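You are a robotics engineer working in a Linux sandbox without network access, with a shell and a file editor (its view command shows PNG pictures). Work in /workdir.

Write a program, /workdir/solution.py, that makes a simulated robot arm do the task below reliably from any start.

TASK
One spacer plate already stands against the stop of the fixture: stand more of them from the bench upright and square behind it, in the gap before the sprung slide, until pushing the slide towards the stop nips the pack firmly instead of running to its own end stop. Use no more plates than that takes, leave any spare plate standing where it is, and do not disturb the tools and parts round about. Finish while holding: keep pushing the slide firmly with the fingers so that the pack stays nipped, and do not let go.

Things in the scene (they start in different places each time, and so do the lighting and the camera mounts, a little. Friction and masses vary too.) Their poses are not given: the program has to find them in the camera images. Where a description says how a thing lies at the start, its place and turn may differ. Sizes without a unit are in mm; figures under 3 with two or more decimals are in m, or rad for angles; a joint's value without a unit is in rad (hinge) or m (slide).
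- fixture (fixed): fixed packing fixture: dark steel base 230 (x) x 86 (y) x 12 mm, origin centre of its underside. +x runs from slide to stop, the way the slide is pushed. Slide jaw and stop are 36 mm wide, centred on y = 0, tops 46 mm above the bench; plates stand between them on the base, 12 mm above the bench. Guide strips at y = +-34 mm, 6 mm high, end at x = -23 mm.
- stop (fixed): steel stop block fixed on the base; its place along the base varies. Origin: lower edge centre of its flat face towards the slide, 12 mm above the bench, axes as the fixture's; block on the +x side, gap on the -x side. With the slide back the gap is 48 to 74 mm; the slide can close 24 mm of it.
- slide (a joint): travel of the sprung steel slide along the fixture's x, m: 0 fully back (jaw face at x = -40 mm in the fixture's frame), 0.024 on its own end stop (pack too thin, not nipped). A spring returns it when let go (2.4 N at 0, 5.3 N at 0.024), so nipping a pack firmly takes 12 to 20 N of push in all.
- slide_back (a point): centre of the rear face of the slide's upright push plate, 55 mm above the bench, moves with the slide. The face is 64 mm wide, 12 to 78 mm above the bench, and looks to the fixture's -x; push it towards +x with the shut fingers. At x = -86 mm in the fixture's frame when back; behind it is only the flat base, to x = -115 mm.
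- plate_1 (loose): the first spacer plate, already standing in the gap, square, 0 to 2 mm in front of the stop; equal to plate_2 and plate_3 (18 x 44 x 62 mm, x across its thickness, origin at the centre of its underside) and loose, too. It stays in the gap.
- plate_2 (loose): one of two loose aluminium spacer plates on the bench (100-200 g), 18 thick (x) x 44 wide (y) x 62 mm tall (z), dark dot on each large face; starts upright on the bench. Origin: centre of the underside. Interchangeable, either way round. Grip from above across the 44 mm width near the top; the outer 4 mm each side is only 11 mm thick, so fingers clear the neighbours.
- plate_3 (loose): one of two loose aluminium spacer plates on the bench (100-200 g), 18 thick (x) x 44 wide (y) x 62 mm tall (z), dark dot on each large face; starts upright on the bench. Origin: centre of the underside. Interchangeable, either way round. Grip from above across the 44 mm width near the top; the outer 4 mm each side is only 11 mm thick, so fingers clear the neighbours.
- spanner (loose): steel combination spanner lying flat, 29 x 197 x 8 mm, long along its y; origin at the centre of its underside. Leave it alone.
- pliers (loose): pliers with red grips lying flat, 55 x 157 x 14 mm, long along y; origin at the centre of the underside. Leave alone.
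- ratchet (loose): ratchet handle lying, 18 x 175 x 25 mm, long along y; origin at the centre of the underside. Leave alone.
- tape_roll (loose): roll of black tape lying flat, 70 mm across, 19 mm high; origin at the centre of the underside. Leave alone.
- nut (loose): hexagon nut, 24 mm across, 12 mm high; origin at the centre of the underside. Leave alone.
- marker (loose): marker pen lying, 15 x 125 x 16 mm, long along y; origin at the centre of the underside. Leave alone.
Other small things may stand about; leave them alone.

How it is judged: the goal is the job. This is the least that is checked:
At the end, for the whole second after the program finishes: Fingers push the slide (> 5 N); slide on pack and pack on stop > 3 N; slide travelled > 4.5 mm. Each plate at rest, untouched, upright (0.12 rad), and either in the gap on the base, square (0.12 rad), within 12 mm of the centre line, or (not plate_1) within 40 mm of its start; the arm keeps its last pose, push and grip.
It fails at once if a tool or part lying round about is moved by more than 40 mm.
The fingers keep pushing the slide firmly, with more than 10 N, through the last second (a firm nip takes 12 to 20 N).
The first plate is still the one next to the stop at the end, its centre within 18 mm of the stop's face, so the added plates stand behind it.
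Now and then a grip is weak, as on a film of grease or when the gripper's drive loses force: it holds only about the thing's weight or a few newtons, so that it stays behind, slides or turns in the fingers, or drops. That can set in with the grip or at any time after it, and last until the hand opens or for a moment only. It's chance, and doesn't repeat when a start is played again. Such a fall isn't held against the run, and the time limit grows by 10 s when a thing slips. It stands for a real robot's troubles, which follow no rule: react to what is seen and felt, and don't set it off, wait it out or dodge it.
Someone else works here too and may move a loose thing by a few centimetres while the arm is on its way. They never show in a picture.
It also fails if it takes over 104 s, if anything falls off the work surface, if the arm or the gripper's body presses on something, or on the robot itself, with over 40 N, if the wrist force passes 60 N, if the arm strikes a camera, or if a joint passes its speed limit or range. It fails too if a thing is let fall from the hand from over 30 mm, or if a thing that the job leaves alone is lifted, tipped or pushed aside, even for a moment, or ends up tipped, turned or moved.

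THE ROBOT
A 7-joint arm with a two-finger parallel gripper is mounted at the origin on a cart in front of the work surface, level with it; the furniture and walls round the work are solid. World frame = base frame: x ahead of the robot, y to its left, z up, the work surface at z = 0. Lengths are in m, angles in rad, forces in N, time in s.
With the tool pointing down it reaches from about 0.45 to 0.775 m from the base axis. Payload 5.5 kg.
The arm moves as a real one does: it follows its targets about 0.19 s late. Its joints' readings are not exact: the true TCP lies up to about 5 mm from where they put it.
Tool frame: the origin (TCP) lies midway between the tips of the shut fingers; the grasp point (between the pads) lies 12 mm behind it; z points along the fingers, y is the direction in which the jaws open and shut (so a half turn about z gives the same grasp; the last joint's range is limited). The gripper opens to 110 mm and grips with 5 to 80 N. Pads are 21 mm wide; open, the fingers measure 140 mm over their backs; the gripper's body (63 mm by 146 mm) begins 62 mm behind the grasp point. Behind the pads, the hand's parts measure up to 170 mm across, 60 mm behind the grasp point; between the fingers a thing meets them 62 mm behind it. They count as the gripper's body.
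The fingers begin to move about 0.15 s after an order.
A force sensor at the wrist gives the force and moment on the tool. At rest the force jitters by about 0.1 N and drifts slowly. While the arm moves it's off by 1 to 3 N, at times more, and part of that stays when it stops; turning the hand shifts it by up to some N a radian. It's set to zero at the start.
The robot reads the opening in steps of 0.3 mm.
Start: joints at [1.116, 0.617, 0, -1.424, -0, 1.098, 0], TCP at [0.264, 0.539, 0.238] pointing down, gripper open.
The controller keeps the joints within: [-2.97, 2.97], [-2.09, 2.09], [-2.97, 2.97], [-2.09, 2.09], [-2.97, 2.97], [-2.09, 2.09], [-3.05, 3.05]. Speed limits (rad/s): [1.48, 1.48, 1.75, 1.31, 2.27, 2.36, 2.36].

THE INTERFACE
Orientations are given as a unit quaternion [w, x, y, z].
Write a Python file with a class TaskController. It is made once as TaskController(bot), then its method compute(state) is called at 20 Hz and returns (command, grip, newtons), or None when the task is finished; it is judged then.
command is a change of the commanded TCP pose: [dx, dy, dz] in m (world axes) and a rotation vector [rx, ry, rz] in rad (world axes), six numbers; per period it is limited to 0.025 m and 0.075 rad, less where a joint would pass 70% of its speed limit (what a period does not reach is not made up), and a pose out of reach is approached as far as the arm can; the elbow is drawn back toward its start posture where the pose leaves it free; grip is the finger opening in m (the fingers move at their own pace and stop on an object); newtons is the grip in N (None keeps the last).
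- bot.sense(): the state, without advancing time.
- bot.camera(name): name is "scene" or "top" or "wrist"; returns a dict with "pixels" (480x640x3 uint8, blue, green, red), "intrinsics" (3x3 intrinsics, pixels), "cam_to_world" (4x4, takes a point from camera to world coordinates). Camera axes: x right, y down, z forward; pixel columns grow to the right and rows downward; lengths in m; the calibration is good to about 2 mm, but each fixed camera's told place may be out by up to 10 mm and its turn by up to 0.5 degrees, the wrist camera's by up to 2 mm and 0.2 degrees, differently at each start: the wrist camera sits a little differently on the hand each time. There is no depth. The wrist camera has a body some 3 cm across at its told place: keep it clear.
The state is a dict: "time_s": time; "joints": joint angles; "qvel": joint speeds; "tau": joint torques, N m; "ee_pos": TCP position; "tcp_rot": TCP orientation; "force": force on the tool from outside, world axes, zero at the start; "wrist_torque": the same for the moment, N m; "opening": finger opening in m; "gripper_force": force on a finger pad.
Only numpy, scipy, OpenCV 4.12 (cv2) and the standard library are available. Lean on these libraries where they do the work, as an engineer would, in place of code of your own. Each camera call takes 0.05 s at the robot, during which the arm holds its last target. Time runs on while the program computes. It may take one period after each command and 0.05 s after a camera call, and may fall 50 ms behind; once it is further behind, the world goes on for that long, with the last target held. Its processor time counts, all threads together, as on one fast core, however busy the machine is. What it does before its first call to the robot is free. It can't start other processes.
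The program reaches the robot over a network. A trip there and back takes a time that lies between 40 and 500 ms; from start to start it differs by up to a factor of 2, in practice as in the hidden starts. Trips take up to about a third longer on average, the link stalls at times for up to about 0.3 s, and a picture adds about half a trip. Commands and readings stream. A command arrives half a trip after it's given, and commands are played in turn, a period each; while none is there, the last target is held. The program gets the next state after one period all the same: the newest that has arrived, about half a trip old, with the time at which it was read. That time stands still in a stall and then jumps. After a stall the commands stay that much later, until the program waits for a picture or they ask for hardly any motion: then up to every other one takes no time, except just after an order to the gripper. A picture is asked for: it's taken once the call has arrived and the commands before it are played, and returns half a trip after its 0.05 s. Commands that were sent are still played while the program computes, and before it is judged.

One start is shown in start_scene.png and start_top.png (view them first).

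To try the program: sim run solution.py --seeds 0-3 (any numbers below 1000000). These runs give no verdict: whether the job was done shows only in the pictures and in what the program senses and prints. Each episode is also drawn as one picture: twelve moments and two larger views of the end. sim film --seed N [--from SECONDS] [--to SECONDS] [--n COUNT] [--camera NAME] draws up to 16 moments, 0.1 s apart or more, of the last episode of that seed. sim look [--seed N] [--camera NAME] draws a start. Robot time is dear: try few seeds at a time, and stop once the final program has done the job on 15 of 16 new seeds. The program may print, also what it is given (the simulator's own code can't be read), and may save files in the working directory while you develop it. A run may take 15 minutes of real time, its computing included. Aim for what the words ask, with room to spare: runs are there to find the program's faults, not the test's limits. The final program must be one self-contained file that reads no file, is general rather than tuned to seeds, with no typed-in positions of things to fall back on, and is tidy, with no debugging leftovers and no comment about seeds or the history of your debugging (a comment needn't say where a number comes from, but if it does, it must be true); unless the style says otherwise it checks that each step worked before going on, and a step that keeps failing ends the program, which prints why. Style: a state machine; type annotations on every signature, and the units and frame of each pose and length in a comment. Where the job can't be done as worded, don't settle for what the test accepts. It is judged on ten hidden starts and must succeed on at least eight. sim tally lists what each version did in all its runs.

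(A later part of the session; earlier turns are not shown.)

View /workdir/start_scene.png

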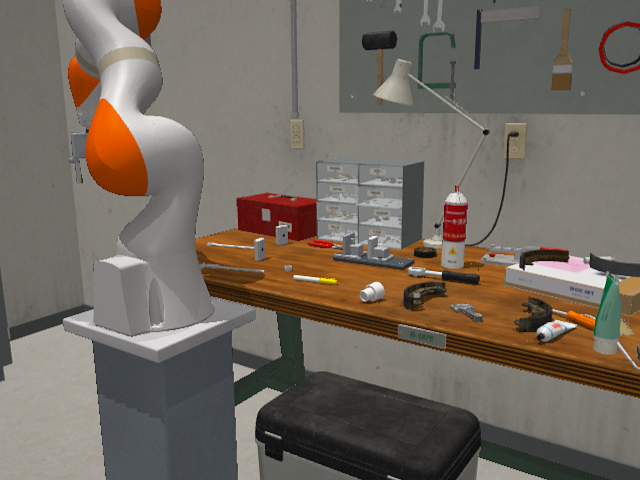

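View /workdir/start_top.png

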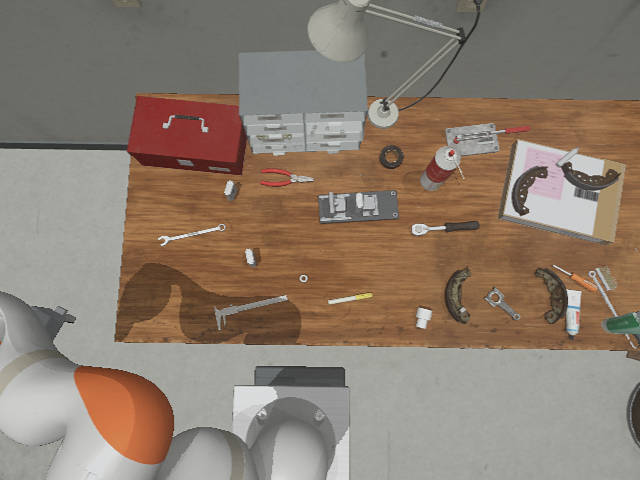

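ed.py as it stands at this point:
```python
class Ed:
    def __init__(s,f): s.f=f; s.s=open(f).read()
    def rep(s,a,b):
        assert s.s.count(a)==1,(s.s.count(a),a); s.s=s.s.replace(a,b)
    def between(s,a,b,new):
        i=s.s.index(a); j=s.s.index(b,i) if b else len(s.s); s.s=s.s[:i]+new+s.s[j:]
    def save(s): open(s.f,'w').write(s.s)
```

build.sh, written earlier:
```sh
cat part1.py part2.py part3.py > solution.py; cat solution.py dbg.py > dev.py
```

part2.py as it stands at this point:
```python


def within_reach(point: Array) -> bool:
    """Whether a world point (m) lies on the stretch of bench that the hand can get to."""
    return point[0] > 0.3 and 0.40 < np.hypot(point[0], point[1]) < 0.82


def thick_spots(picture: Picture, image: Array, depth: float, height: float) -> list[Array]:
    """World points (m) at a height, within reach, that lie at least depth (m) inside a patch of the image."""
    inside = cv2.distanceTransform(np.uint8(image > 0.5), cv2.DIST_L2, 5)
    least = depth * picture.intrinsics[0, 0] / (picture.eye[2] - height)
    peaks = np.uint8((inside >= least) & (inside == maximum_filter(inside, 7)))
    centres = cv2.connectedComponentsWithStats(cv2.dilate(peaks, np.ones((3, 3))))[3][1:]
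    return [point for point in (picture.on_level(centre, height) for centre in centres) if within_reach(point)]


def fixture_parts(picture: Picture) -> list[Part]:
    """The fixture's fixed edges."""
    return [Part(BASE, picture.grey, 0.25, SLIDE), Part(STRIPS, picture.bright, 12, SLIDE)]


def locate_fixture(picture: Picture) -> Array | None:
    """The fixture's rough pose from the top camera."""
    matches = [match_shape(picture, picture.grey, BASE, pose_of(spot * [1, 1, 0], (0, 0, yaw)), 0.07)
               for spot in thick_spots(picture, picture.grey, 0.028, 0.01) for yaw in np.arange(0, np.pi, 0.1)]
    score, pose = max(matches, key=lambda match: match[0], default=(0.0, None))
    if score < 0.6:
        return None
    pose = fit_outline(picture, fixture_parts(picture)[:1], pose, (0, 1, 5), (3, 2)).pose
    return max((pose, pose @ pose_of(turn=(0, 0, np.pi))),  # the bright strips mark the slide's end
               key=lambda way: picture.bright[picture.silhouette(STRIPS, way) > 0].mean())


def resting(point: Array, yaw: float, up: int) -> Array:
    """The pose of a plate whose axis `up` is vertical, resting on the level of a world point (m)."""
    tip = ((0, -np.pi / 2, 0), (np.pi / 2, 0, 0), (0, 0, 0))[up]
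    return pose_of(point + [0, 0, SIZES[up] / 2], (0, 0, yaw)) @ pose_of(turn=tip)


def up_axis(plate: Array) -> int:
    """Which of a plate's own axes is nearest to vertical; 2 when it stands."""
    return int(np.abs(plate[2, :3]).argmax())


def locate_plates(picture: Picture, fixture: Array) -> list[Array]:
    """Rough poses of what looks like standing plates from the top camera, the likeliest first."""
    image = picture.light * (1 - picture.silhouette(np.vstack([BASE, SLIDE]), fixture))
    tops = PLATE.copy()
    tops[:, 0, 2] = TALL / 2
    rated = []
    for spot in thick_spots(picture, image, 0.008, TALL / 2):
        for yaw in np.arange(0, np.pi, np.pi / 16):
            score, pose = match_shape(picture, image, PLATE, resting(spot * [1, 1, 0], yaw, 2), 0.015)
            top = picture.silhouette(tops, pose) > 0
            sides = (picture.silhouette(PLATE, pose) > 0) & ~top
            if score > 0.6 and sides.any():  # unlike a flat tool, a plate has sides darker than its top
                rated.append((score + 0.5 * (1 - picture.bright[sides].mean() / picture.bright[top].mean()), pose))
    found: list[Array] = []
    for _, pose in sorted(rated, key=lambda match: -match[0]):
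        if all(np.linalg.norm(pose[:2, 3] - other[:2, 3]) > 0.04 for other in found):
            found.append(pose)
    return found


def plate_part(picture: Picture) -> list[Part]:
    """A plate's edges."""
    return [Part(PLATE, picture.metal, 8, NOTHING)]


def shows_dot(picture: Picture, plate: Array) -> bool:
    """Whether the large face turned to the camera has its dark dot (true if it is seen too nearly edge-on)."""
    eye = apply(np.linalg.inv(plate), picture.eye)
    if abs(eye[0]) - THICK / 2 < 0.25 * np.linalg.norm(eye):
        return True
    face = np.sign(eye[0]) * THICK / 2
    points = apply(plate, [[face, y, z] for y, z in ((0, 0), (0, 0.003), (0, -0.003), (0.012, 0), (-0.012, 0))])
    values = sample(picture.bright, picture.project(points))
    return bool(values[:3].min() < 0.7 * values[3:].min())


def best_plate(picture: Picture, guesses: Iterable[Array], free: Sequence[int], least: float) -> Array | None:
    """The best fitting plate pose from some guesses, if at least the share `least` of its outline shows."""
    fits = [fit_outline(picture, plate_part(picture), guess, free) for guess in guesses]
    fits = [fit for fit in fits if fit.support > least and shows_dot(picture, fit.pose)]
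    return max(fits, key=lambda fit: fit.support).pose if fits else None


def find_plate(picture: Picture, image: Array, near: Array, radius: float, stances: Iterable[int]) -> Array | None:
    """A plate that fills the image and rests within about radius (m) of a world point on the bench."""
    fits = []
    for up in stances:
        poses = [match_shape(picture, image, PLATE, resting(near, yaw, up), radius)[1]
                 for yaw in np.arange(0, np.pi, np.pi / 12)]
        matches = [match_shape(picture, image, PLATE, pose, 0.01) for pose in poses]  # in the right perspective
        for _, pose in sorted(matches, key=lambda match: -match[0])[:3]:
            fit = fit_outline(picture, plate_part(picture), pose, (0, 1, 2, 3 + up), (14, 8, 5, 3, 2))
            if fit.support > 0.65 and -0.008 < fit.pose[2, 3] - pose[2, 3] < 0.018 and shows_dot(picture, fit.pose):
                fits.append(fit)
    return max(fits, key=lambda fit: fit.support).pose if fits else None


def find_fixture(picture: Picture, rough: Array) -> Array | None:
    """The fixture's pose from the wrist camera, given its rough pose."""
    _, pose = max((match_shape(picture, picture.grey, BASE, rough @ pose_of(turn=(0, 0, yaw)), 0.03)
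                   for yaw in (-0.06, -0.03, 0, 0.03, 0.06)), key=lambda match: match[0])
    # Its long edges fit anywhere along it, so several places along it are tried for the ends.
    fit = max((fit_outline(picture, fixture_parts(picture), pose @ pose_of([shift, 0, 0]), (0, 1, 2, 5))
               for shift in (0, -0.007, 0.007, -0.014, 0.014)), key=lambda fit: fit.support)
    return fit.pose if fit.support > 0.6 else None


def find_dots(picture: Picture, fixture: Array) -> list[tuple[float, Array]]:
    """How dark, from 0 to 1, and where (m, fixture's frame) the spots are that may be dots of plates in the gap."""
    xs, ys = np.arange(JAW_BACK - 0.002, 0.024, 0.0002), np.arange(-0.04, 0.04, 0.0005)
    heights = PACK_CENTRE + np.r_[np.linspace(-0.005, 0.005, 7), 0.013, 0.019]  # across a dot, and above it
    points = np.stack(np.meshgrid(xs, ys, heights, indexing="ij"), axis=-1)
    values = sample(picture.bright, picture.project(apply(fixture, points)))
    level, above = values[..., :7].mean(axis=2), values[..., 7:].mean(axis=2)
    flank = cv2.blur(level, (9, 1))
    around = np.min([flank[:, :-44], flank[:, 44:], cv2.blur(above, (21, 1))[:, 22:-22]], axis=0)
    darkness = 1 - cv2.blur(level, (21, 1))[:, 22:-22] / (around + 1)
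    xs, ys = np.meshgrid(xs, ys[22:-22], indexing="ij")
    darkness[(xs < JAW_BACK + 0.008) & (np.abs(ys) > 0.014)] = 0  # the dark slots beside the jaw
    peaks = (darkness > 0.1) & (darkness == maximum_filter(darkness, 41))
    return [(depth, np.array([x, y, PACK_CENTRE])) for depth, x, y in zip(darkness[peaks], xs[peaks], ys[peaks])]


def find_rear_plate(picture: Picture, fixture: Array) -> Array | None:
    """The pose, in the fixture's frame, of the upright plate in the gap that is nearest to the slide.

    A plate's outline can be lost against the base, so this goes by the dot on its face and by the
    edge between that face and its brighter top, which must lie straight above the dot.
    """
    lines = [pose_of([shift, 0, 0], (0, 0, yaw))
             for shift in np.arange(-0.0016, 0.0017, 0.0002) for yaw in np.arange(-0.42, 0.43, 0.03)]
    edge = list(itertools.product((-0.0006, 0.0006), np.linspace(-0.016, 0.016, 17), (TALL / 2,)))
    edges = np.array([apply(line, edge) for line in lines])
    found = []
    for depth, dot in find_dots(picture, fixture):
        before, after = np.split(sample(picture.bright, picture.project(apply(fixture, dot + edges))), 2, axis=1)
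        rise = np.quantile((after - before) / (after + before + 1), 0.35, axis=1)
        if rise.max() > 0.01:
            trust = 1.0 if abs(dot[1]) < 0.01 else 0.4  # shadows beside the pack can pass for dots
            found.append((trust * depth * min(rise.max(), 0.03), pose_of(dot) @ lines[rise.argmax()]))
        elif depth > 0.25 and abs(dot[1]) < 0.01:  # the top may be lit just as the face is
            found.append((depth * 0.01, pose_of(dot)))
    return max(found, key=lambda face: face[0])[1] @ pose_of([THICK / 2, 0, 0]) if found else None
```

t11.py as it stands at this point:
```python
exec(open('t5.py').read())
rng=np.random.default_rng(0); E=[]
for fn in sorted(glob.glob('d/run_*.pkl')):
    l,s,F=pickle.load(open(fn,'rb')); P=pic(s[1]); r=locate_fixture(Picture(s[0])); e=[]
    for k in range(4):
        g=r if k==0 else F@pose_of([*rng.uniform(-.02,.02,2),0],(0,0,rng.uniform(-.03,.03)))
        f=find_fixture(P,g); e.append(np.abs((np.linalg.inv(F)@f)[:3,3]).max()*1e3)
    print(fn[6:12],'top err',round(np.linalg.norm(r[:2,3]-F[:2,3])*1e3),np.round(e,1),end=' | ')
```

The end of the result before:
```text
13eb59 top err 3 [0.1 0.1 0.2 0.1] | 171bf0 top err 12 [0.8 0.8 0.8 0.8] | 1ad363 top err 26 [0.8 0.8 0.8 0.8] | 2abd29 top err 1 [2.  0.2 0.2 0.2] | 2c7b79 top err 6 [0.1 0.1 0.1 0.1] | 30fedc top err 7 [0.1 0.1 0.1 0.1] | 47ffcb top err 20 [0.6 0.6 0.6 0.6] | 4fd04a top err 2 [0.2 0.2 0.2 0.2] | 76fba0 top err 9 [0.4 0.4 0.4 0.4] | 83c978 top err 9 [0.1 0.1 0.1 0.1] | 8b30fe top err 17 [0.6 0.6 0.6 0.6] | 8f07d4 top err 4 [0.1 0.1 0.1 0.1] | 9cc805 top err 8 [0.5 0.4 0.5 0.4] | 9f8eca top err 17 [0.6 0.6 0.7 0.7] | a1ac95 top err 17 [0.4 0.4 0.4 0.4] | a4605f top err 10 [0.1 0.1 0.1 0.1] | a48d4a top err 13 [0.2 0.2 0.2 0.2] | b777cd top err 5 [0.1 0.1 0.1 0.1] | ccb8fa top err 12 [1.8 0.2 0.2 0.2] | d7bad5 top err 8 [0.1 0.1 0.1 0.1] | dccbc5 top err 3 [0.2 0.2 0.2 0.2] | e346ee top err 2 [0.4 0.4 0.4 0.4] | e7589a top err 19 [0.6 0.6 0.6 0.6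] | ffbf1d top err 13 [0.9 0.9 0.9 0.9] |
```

```bash
cd /workdir; python3 - <<'E'
from ed import Ed
e=Ed('part2.py')
e.rep("key=lambda fit: fit.support)\n    return fit.pose if fit.support > 0.6","key=lambda fit: fit.support)\n    fit = fit_outline(picture, fixture_parts(picture), fit.pose, (0, 1, 2, 5))\n    return fit.pose if fit.support > 0.6")
e.save()
E
sh build.sh; sed -i 's/range(4)/range(8)/; s/np.round(e,1)/np.round(max(e),1)/' t11.py; python3 t11.py
```

```text
13eb59 top err 3 0.1 | 171bf0 top err 12 0.8 | 1ad363 top err 26 0.8 | 2abd29 top err 1 0.2 | 2c7b79 top err 6 0.1 | 30fedc top err 7 0.1 | 47ffcb top err 20 0.6 | 4fd04a top err 2 0.2 | 76fba0 top err 9 0.4 | 83c978 top err 9 0.1 | 8b30fe top err 17 0.7 | 8f07d4 top err 4 0.1 | 9cc805 top err 8 0.5 | 9f8eca top err 17 0.7 | a1ac95 top err 17 0.4 | a4605f top err 10 0.1 | a48d4a top err 13 0.2 | b777cd top err 5 0.1 | ccb8fa top err 12 0.2 | d7bad5 top err 8 0.2 | dccbc5 top err 3 0.2 | e346ee top err 2 0.4 | e7589a top err 19 0.6 | ffbf1d top err 13 0.9 |
```

```bash
cd /workdir; md5sum solution.py; sim run solution.py --seeds 103,200-215 > o2.txt; grep -v -e printed: -e drawn o2.txt | sed 's/peaks (forces.*limit)://'; grep drawn o2.txt | head -2
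```

```text
a34519ab618f6d4fef642a02aa9ab72d  solution.py
seed 103: ran (55.55 s, 1.82 s of it while the program computed)
   {'wrist_N': 19.47, 'joint_speed': 0.47}; upsets: ['plate_2 was moved 18 mm at 2.7 s']
    3 plates nipped with 16.0 N after 16.6 mm of travel.
seed 200: ran (50.43 s, 1.77 s of it while the program computed)
   {'wrist_N': 16.32, 'joint_speed': 0.43}
    3 plates nipped with 16.2 N after 9.2 mm of travel.
seed 201: ran (35.54 s, 1.07 s of it while the program computed)
   {'wrist_N': 17.45, 'joint_speed': 0.45}
    2 plates nipped with 17.0 N after 13.4 mm of travel.
seed 202: ran (31.7 s, 1.27 s of it while the program computed)
   {'wrist_N': 17.29, 'joint_speed': 0.44}
    2 plates nipped with 16.3 N after 19.9 mm of travel.
seed 203: ran (31.98 s, 1.19 s of it while the program computed)
   {'wrist_N': 16.74, 'joint_speed': 0.49}
    2 plates nipped with 15.7 N after 20.6 mm of travel.
seed 204: ran (32.26 s, 1.27 s of it while the program computed)
   {'wrist_N': 16.51, 'joint_speed': 0.43}
    2 plates nipped with 16.0 N after 17.1 mm of travel.
seed 205: ran (36.61 s, 1.11 s of it while the program computed)
   {'wrist_N': 16.73, 'joint_speed': 0.42}; upsets: ['plate_2 was moved 21 mm at 2.8 s']
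    2 plates nipped with 15.8 N after 21.6 mm of travel.
seed 206: ran (52.5 s, 1.63 s of it while the program computed)
   {'wrist_N': 18.74, 'joint_speed': 0.44}; upsets: ['plate_2 was moved 22 mm at 5.6 s']
    3 plates nipped with 16.6 N after 13.9 mm of travel.
seed 207: ran (32.27 s, 1.15 s of it while the program computed)
   {'wrist_N': 20.37, 'joint_speed': 0.47}; upsets: ['plate_2 was moved 16 mm at 1.5 s']
    2 plates nipped with 16.7 N after 21.1 mm of travel.
seed 208: ran (47.28 s, 1.45 s of it while the program computed)
   {'wrist_N': 19.51, 'joint_speed': 0.47}
    3 plates nipped with 16.7 N after 15.8 mm of travel.
seed 209: ran (55.18 s, 1.41 s of it while the program computed)
   {'wrist_N': 15.95, 'joint_speed': 0.5}
    3 plates nipped with 15.9 N after 18.5 mm of travel.
seed 210: ran (50.48 s, 1.78 s of it while the program computed)
   {'wrist_N': 17.06, 'joint_speed': 0.43}; upsets: ['plate_2 was moved 23 mm at 2.4 s']
    3 plates nipped with 15.7 N after 10.8 mm of travel.
seed 211: ran (36.23 s, 0.92 s of it while the program computed)
   {'wrist_N': 19.04, 'joint_speed': 0.46}
    2 plates nipped with 16.4 N after 20.5 mm of travel.
seed 212: ran (31.6 s, 1.19 s of it while the program computed)
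   {'wrist_N': 17.88, 'joint_speed': 0.41}
    2 plates nipped with 16.4 N after 16.8 mm of travel.
seed 213: ran (35.28 s, 0.96 s of it while the program computed)
   {'wrist_N': 16.34, 'joint_speed': 0.4}
    2 plates nipped with 15.6 N after 22.7 mm of travel.
seed 214: ran (64.85 s, 2.15 s of it while the program computed)
   {'wrist_N': 20.2, 'joint_speed': 0.49}; upsets: ['plate_2 was moved 24 mm at 2.8 s']
    34.5 s, HOLD: the slide has run to its end stop
    3 plates nipped with 16.0 N after 6.5 mm of travel.
seed 215: ran (70.38 s, 1.94 s of it while the program computed)
   {'wrist_N': 19.23, 'joint_speed': 0.41}; upsets: ['plate_2 was moved 25 mm at 2.2 s']
    35.7 s, HOLD: the slide has run to its end stop
    3 plates nipped with 16.2 N after 8.0 mm of travel.
17 run
seed 103 drawn, picture: /workdir/pics/film_92_103.png
seed 200 drawn, picture: /workdir/pics/film_92_200.png
```

```bash
cd /workdir; python3 - <<'E'
import re,subprocess,cv2,numpy as np
I=[]
for s,t in re.findall(r'seed (2\d\d): ran \(([\d.]+) s',open('o2.txt').read()):
    o=subprocess.run(f'sim film --seed {s} --from {float(t)-0.15} --to {t} --n 1 --camera scene',shell=True,capture_output=True,text=True).stdout
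    im=cv2.imread(re.search(r'/workdir\S+png',o).group(0)); k=im.shape[1]/640
    im=cv2.resize(im[int(185*k):int(300*k),int(240*k):int(480*k)],(600,288),interpolation=cv2.INTER_CUBIC); cv2.putText(im,s,(5,25),0,.8,(0,255,0),2); I.append(im)
print(k); I+= [I[0]*0]*2
cv2.imwrite('m.png',np.vstack([np.hstack(I[k:k+3]) for k in range(0,18,3)]))
E
sim tally | tail -8
```

View /workdir/m.png

```text
1.875
version 10, devf.py: 3 runs, on seeds 3,5,7; peak wrist force 3 N, highest fall 4 mm, largest shift of a thing to be left alone 0 mm
version 11, devf.py: 3 runs, on seeds 3,5,7; peak wrist force 3 N, highest fall 2 mm, largest shift of a thing to be left alone 0 mm
version 12, devf.py: 3 runs, on seeds 3,5,7; peak wrist force 20 N, highest fall 2 mm, largest shift of a thing to be left alone 0 mm
version 13, dev.py: 12 runs, on seeds 20-31; peak wrist force 19 N, highest fall 0 mm, largest shift of a thing to be left alone 0 mm
version 14, dev.py: 7 runs, on seeds 9,20,22-23,25,29,103; peak wrist force 19 N, highest fall 0 mm, largest shift of a thing to be left alone 0 mm
version 15, solution.py: 16 runs, on seeds 100-115; peak wrist force 20 N, highest fall 0 mm, largest shift of a thing to be left alone 0 mm
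version 16, devs.py: 1 runs, on seeds 103; peak wrist force 12 N, highest fall 0 mm, largest shift of a thing to be left alone 0 mm
version 17, solution.py as it stands: 17 runs, on seeds 103,200-215; peak wrist force 20 N, highest fall 0 mm, largest shift of a thing to be left alone 0 mm
```

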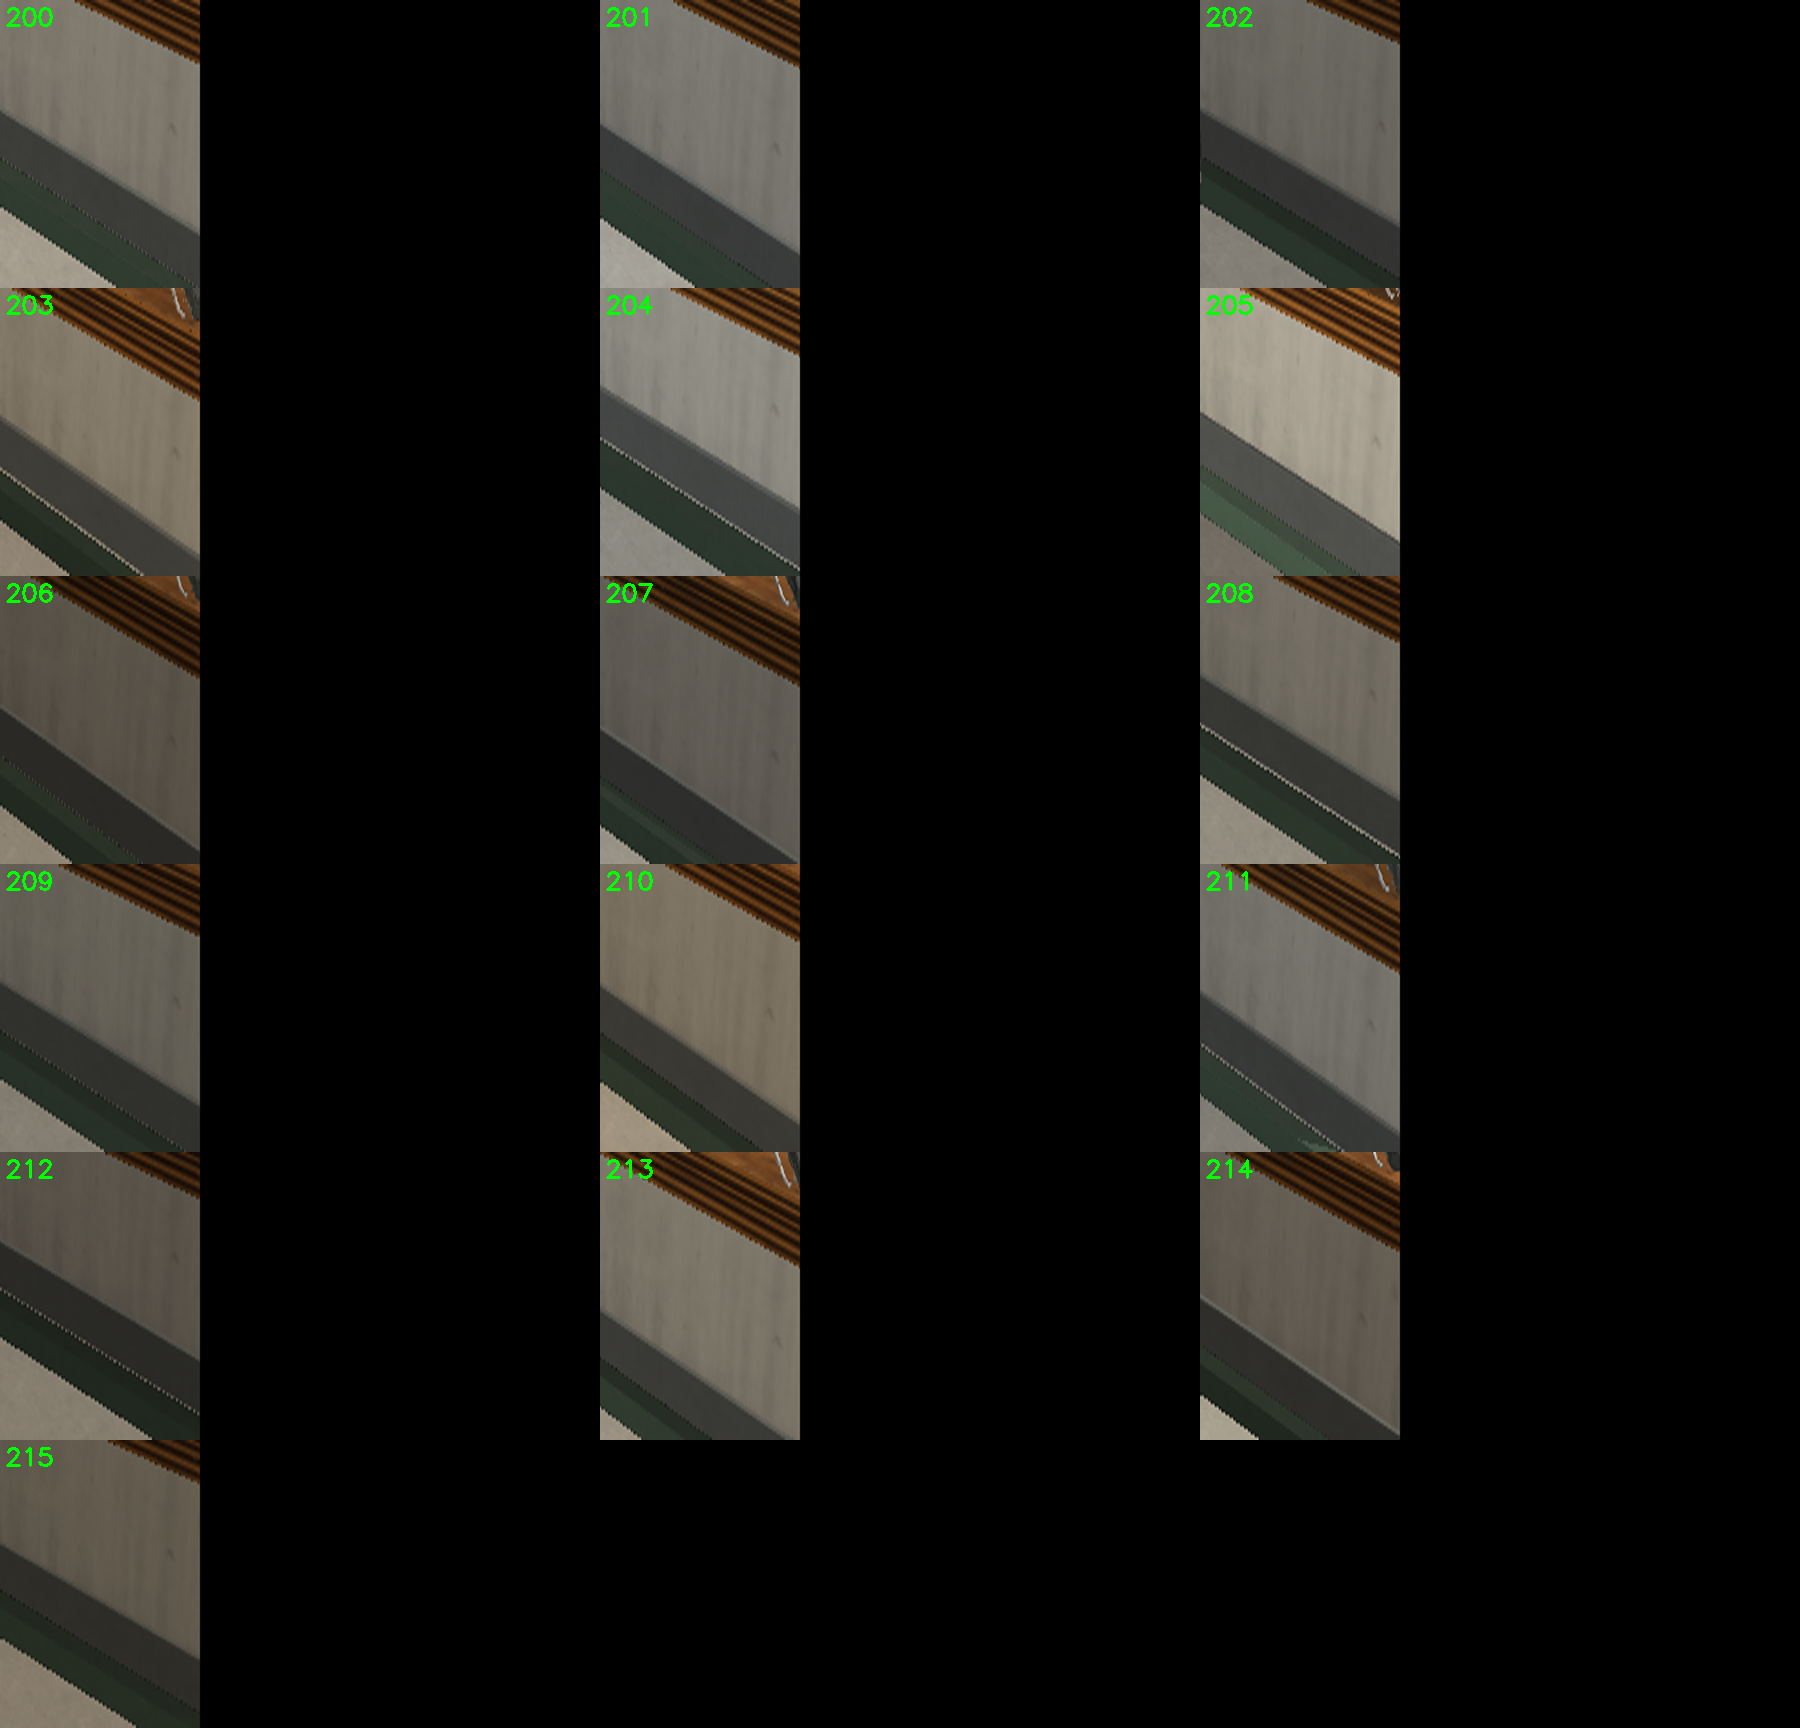

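```bash
cd /workdir; python3 - <<'E'
import glob,os,cv2,numpy as np
fs=sorted(glob.glob('pics/*.png'),key=os.path.getmtime)[-16:]; I=[]; k=600/640
for s,f in zip(range(200,216),fs):
    im=cv2.imread(f); im=cv2.resize(im[int(195*k):int(300*k),int(250*k):int(470*k)],(620,296),interpolation=cv2.INTER_CUBIC); cv2.putText(im,str(s),(5,25),0,.8,(0,255,0),2); I.append(im)
I+=[I[0]*0]*2
cv2.imwrite('m.png',np.vstack([np.hstack(I[k:k+3]) for k in range(0,18,3)]))
E
md5sum solution.py; grep -n -i -e seed -e 'open(' -e pickle -e debug solution.py; wc -l solution.py
```

View /workdir/m.png

```text
a34519ab618f6d4fef642a02aa9ab72d  solution.py
1196 solution.py
```

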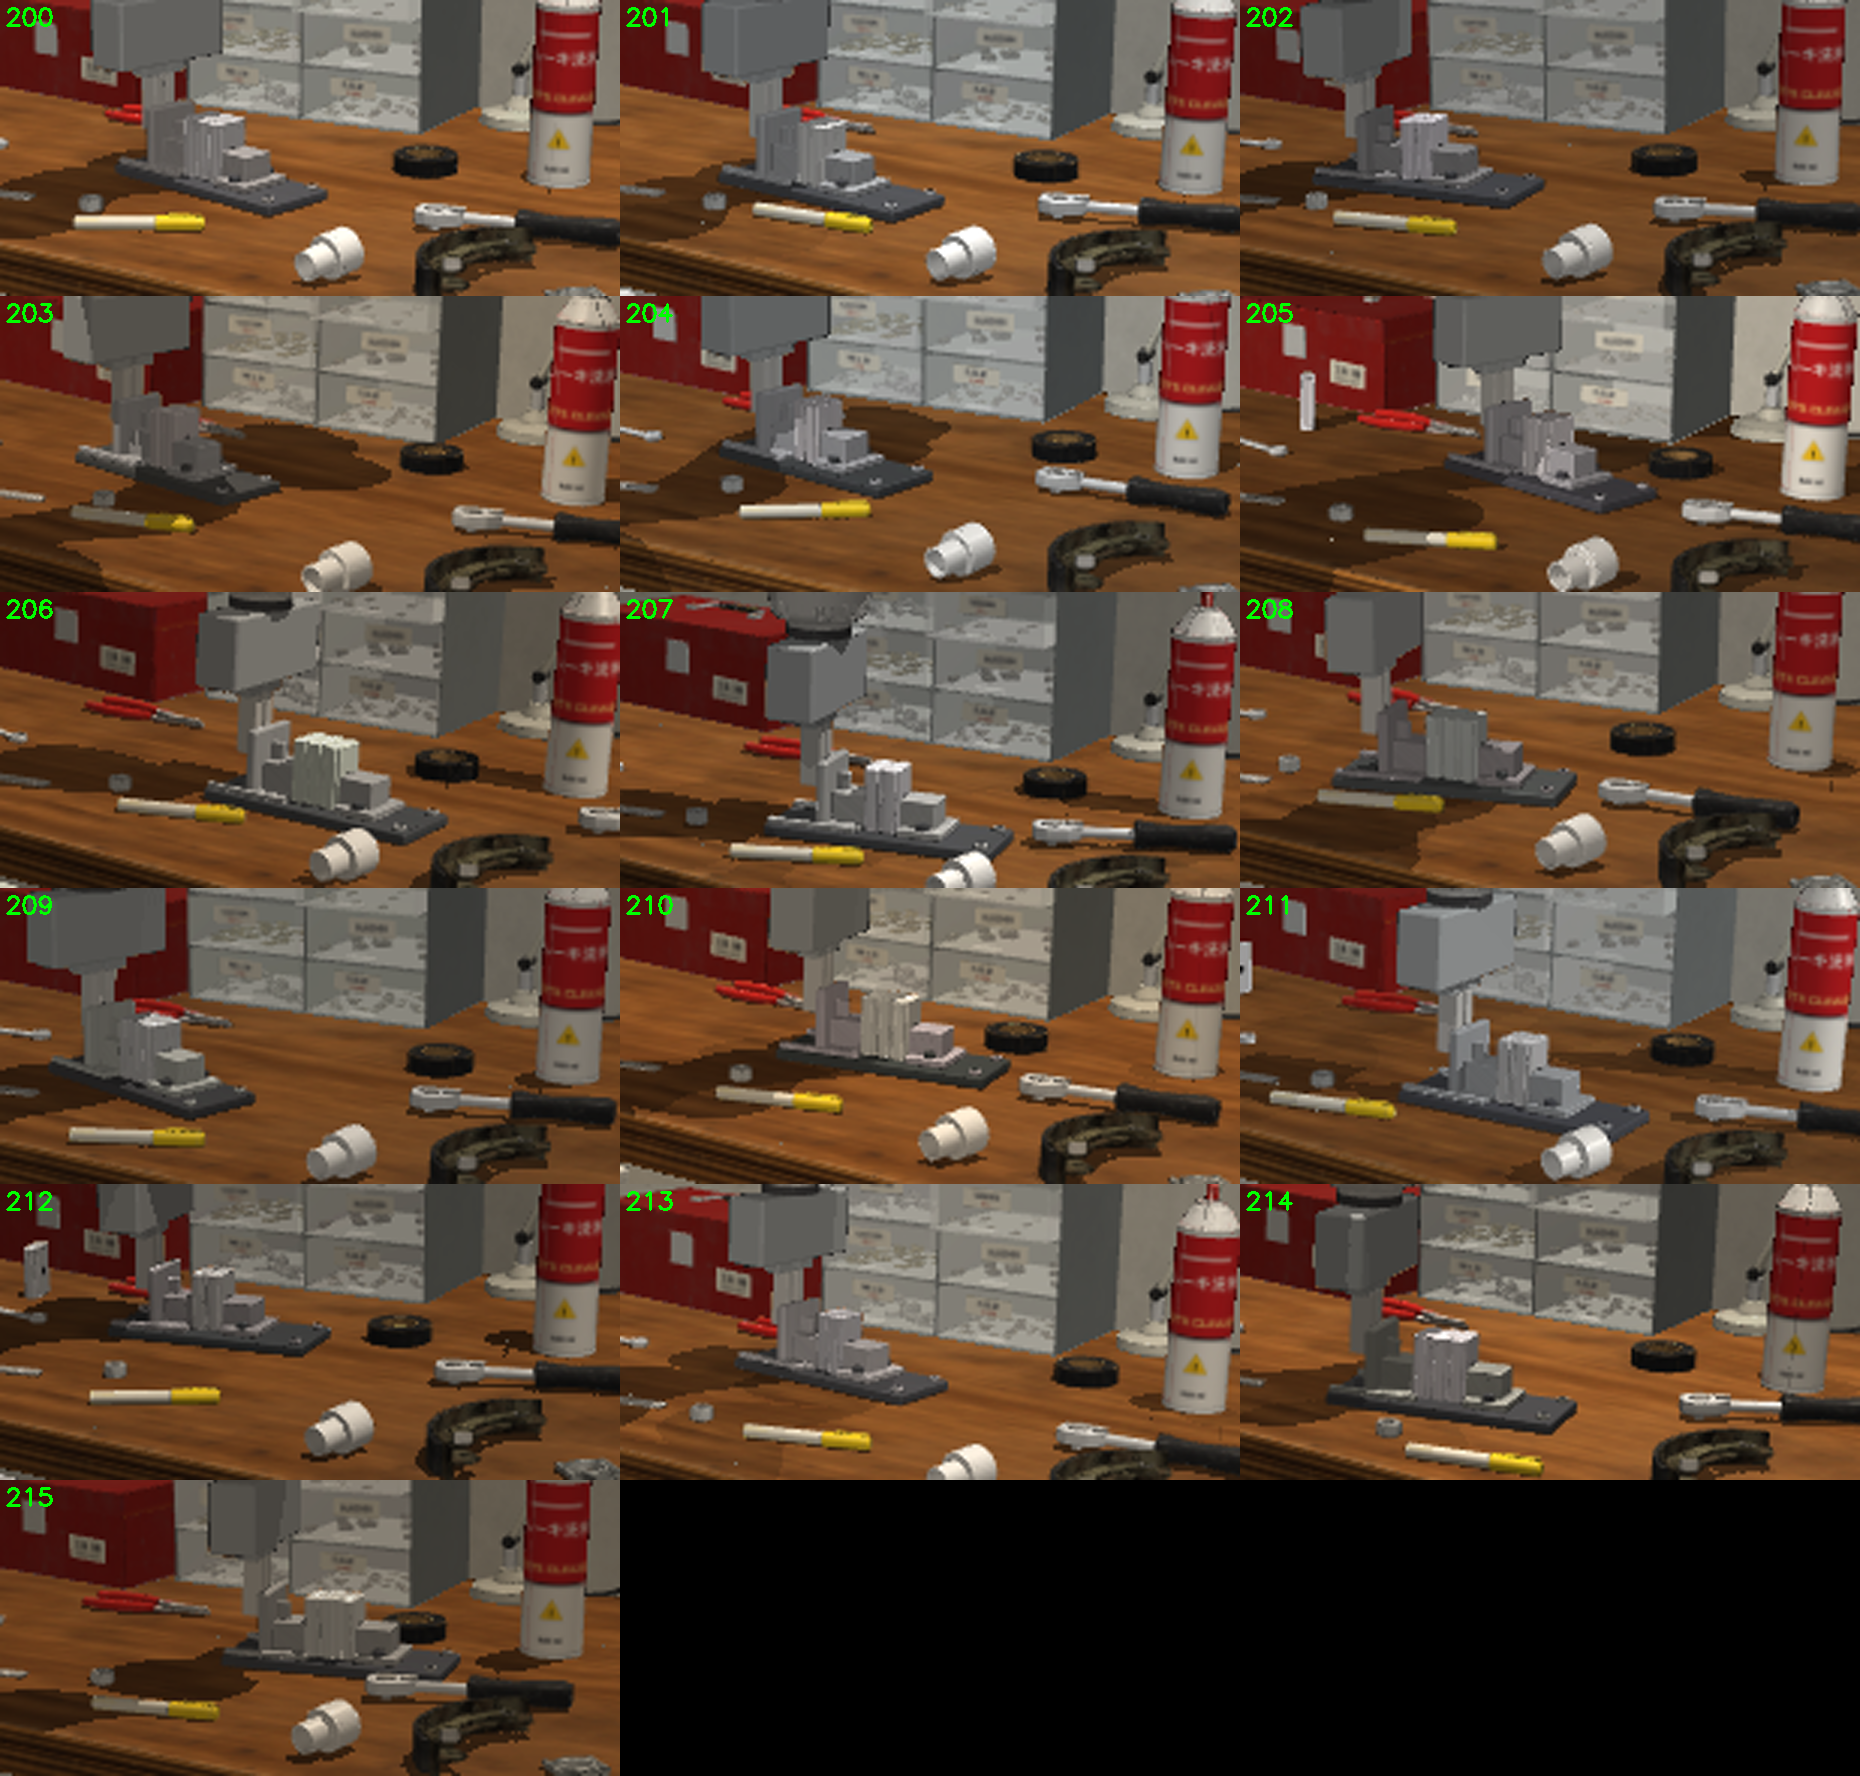

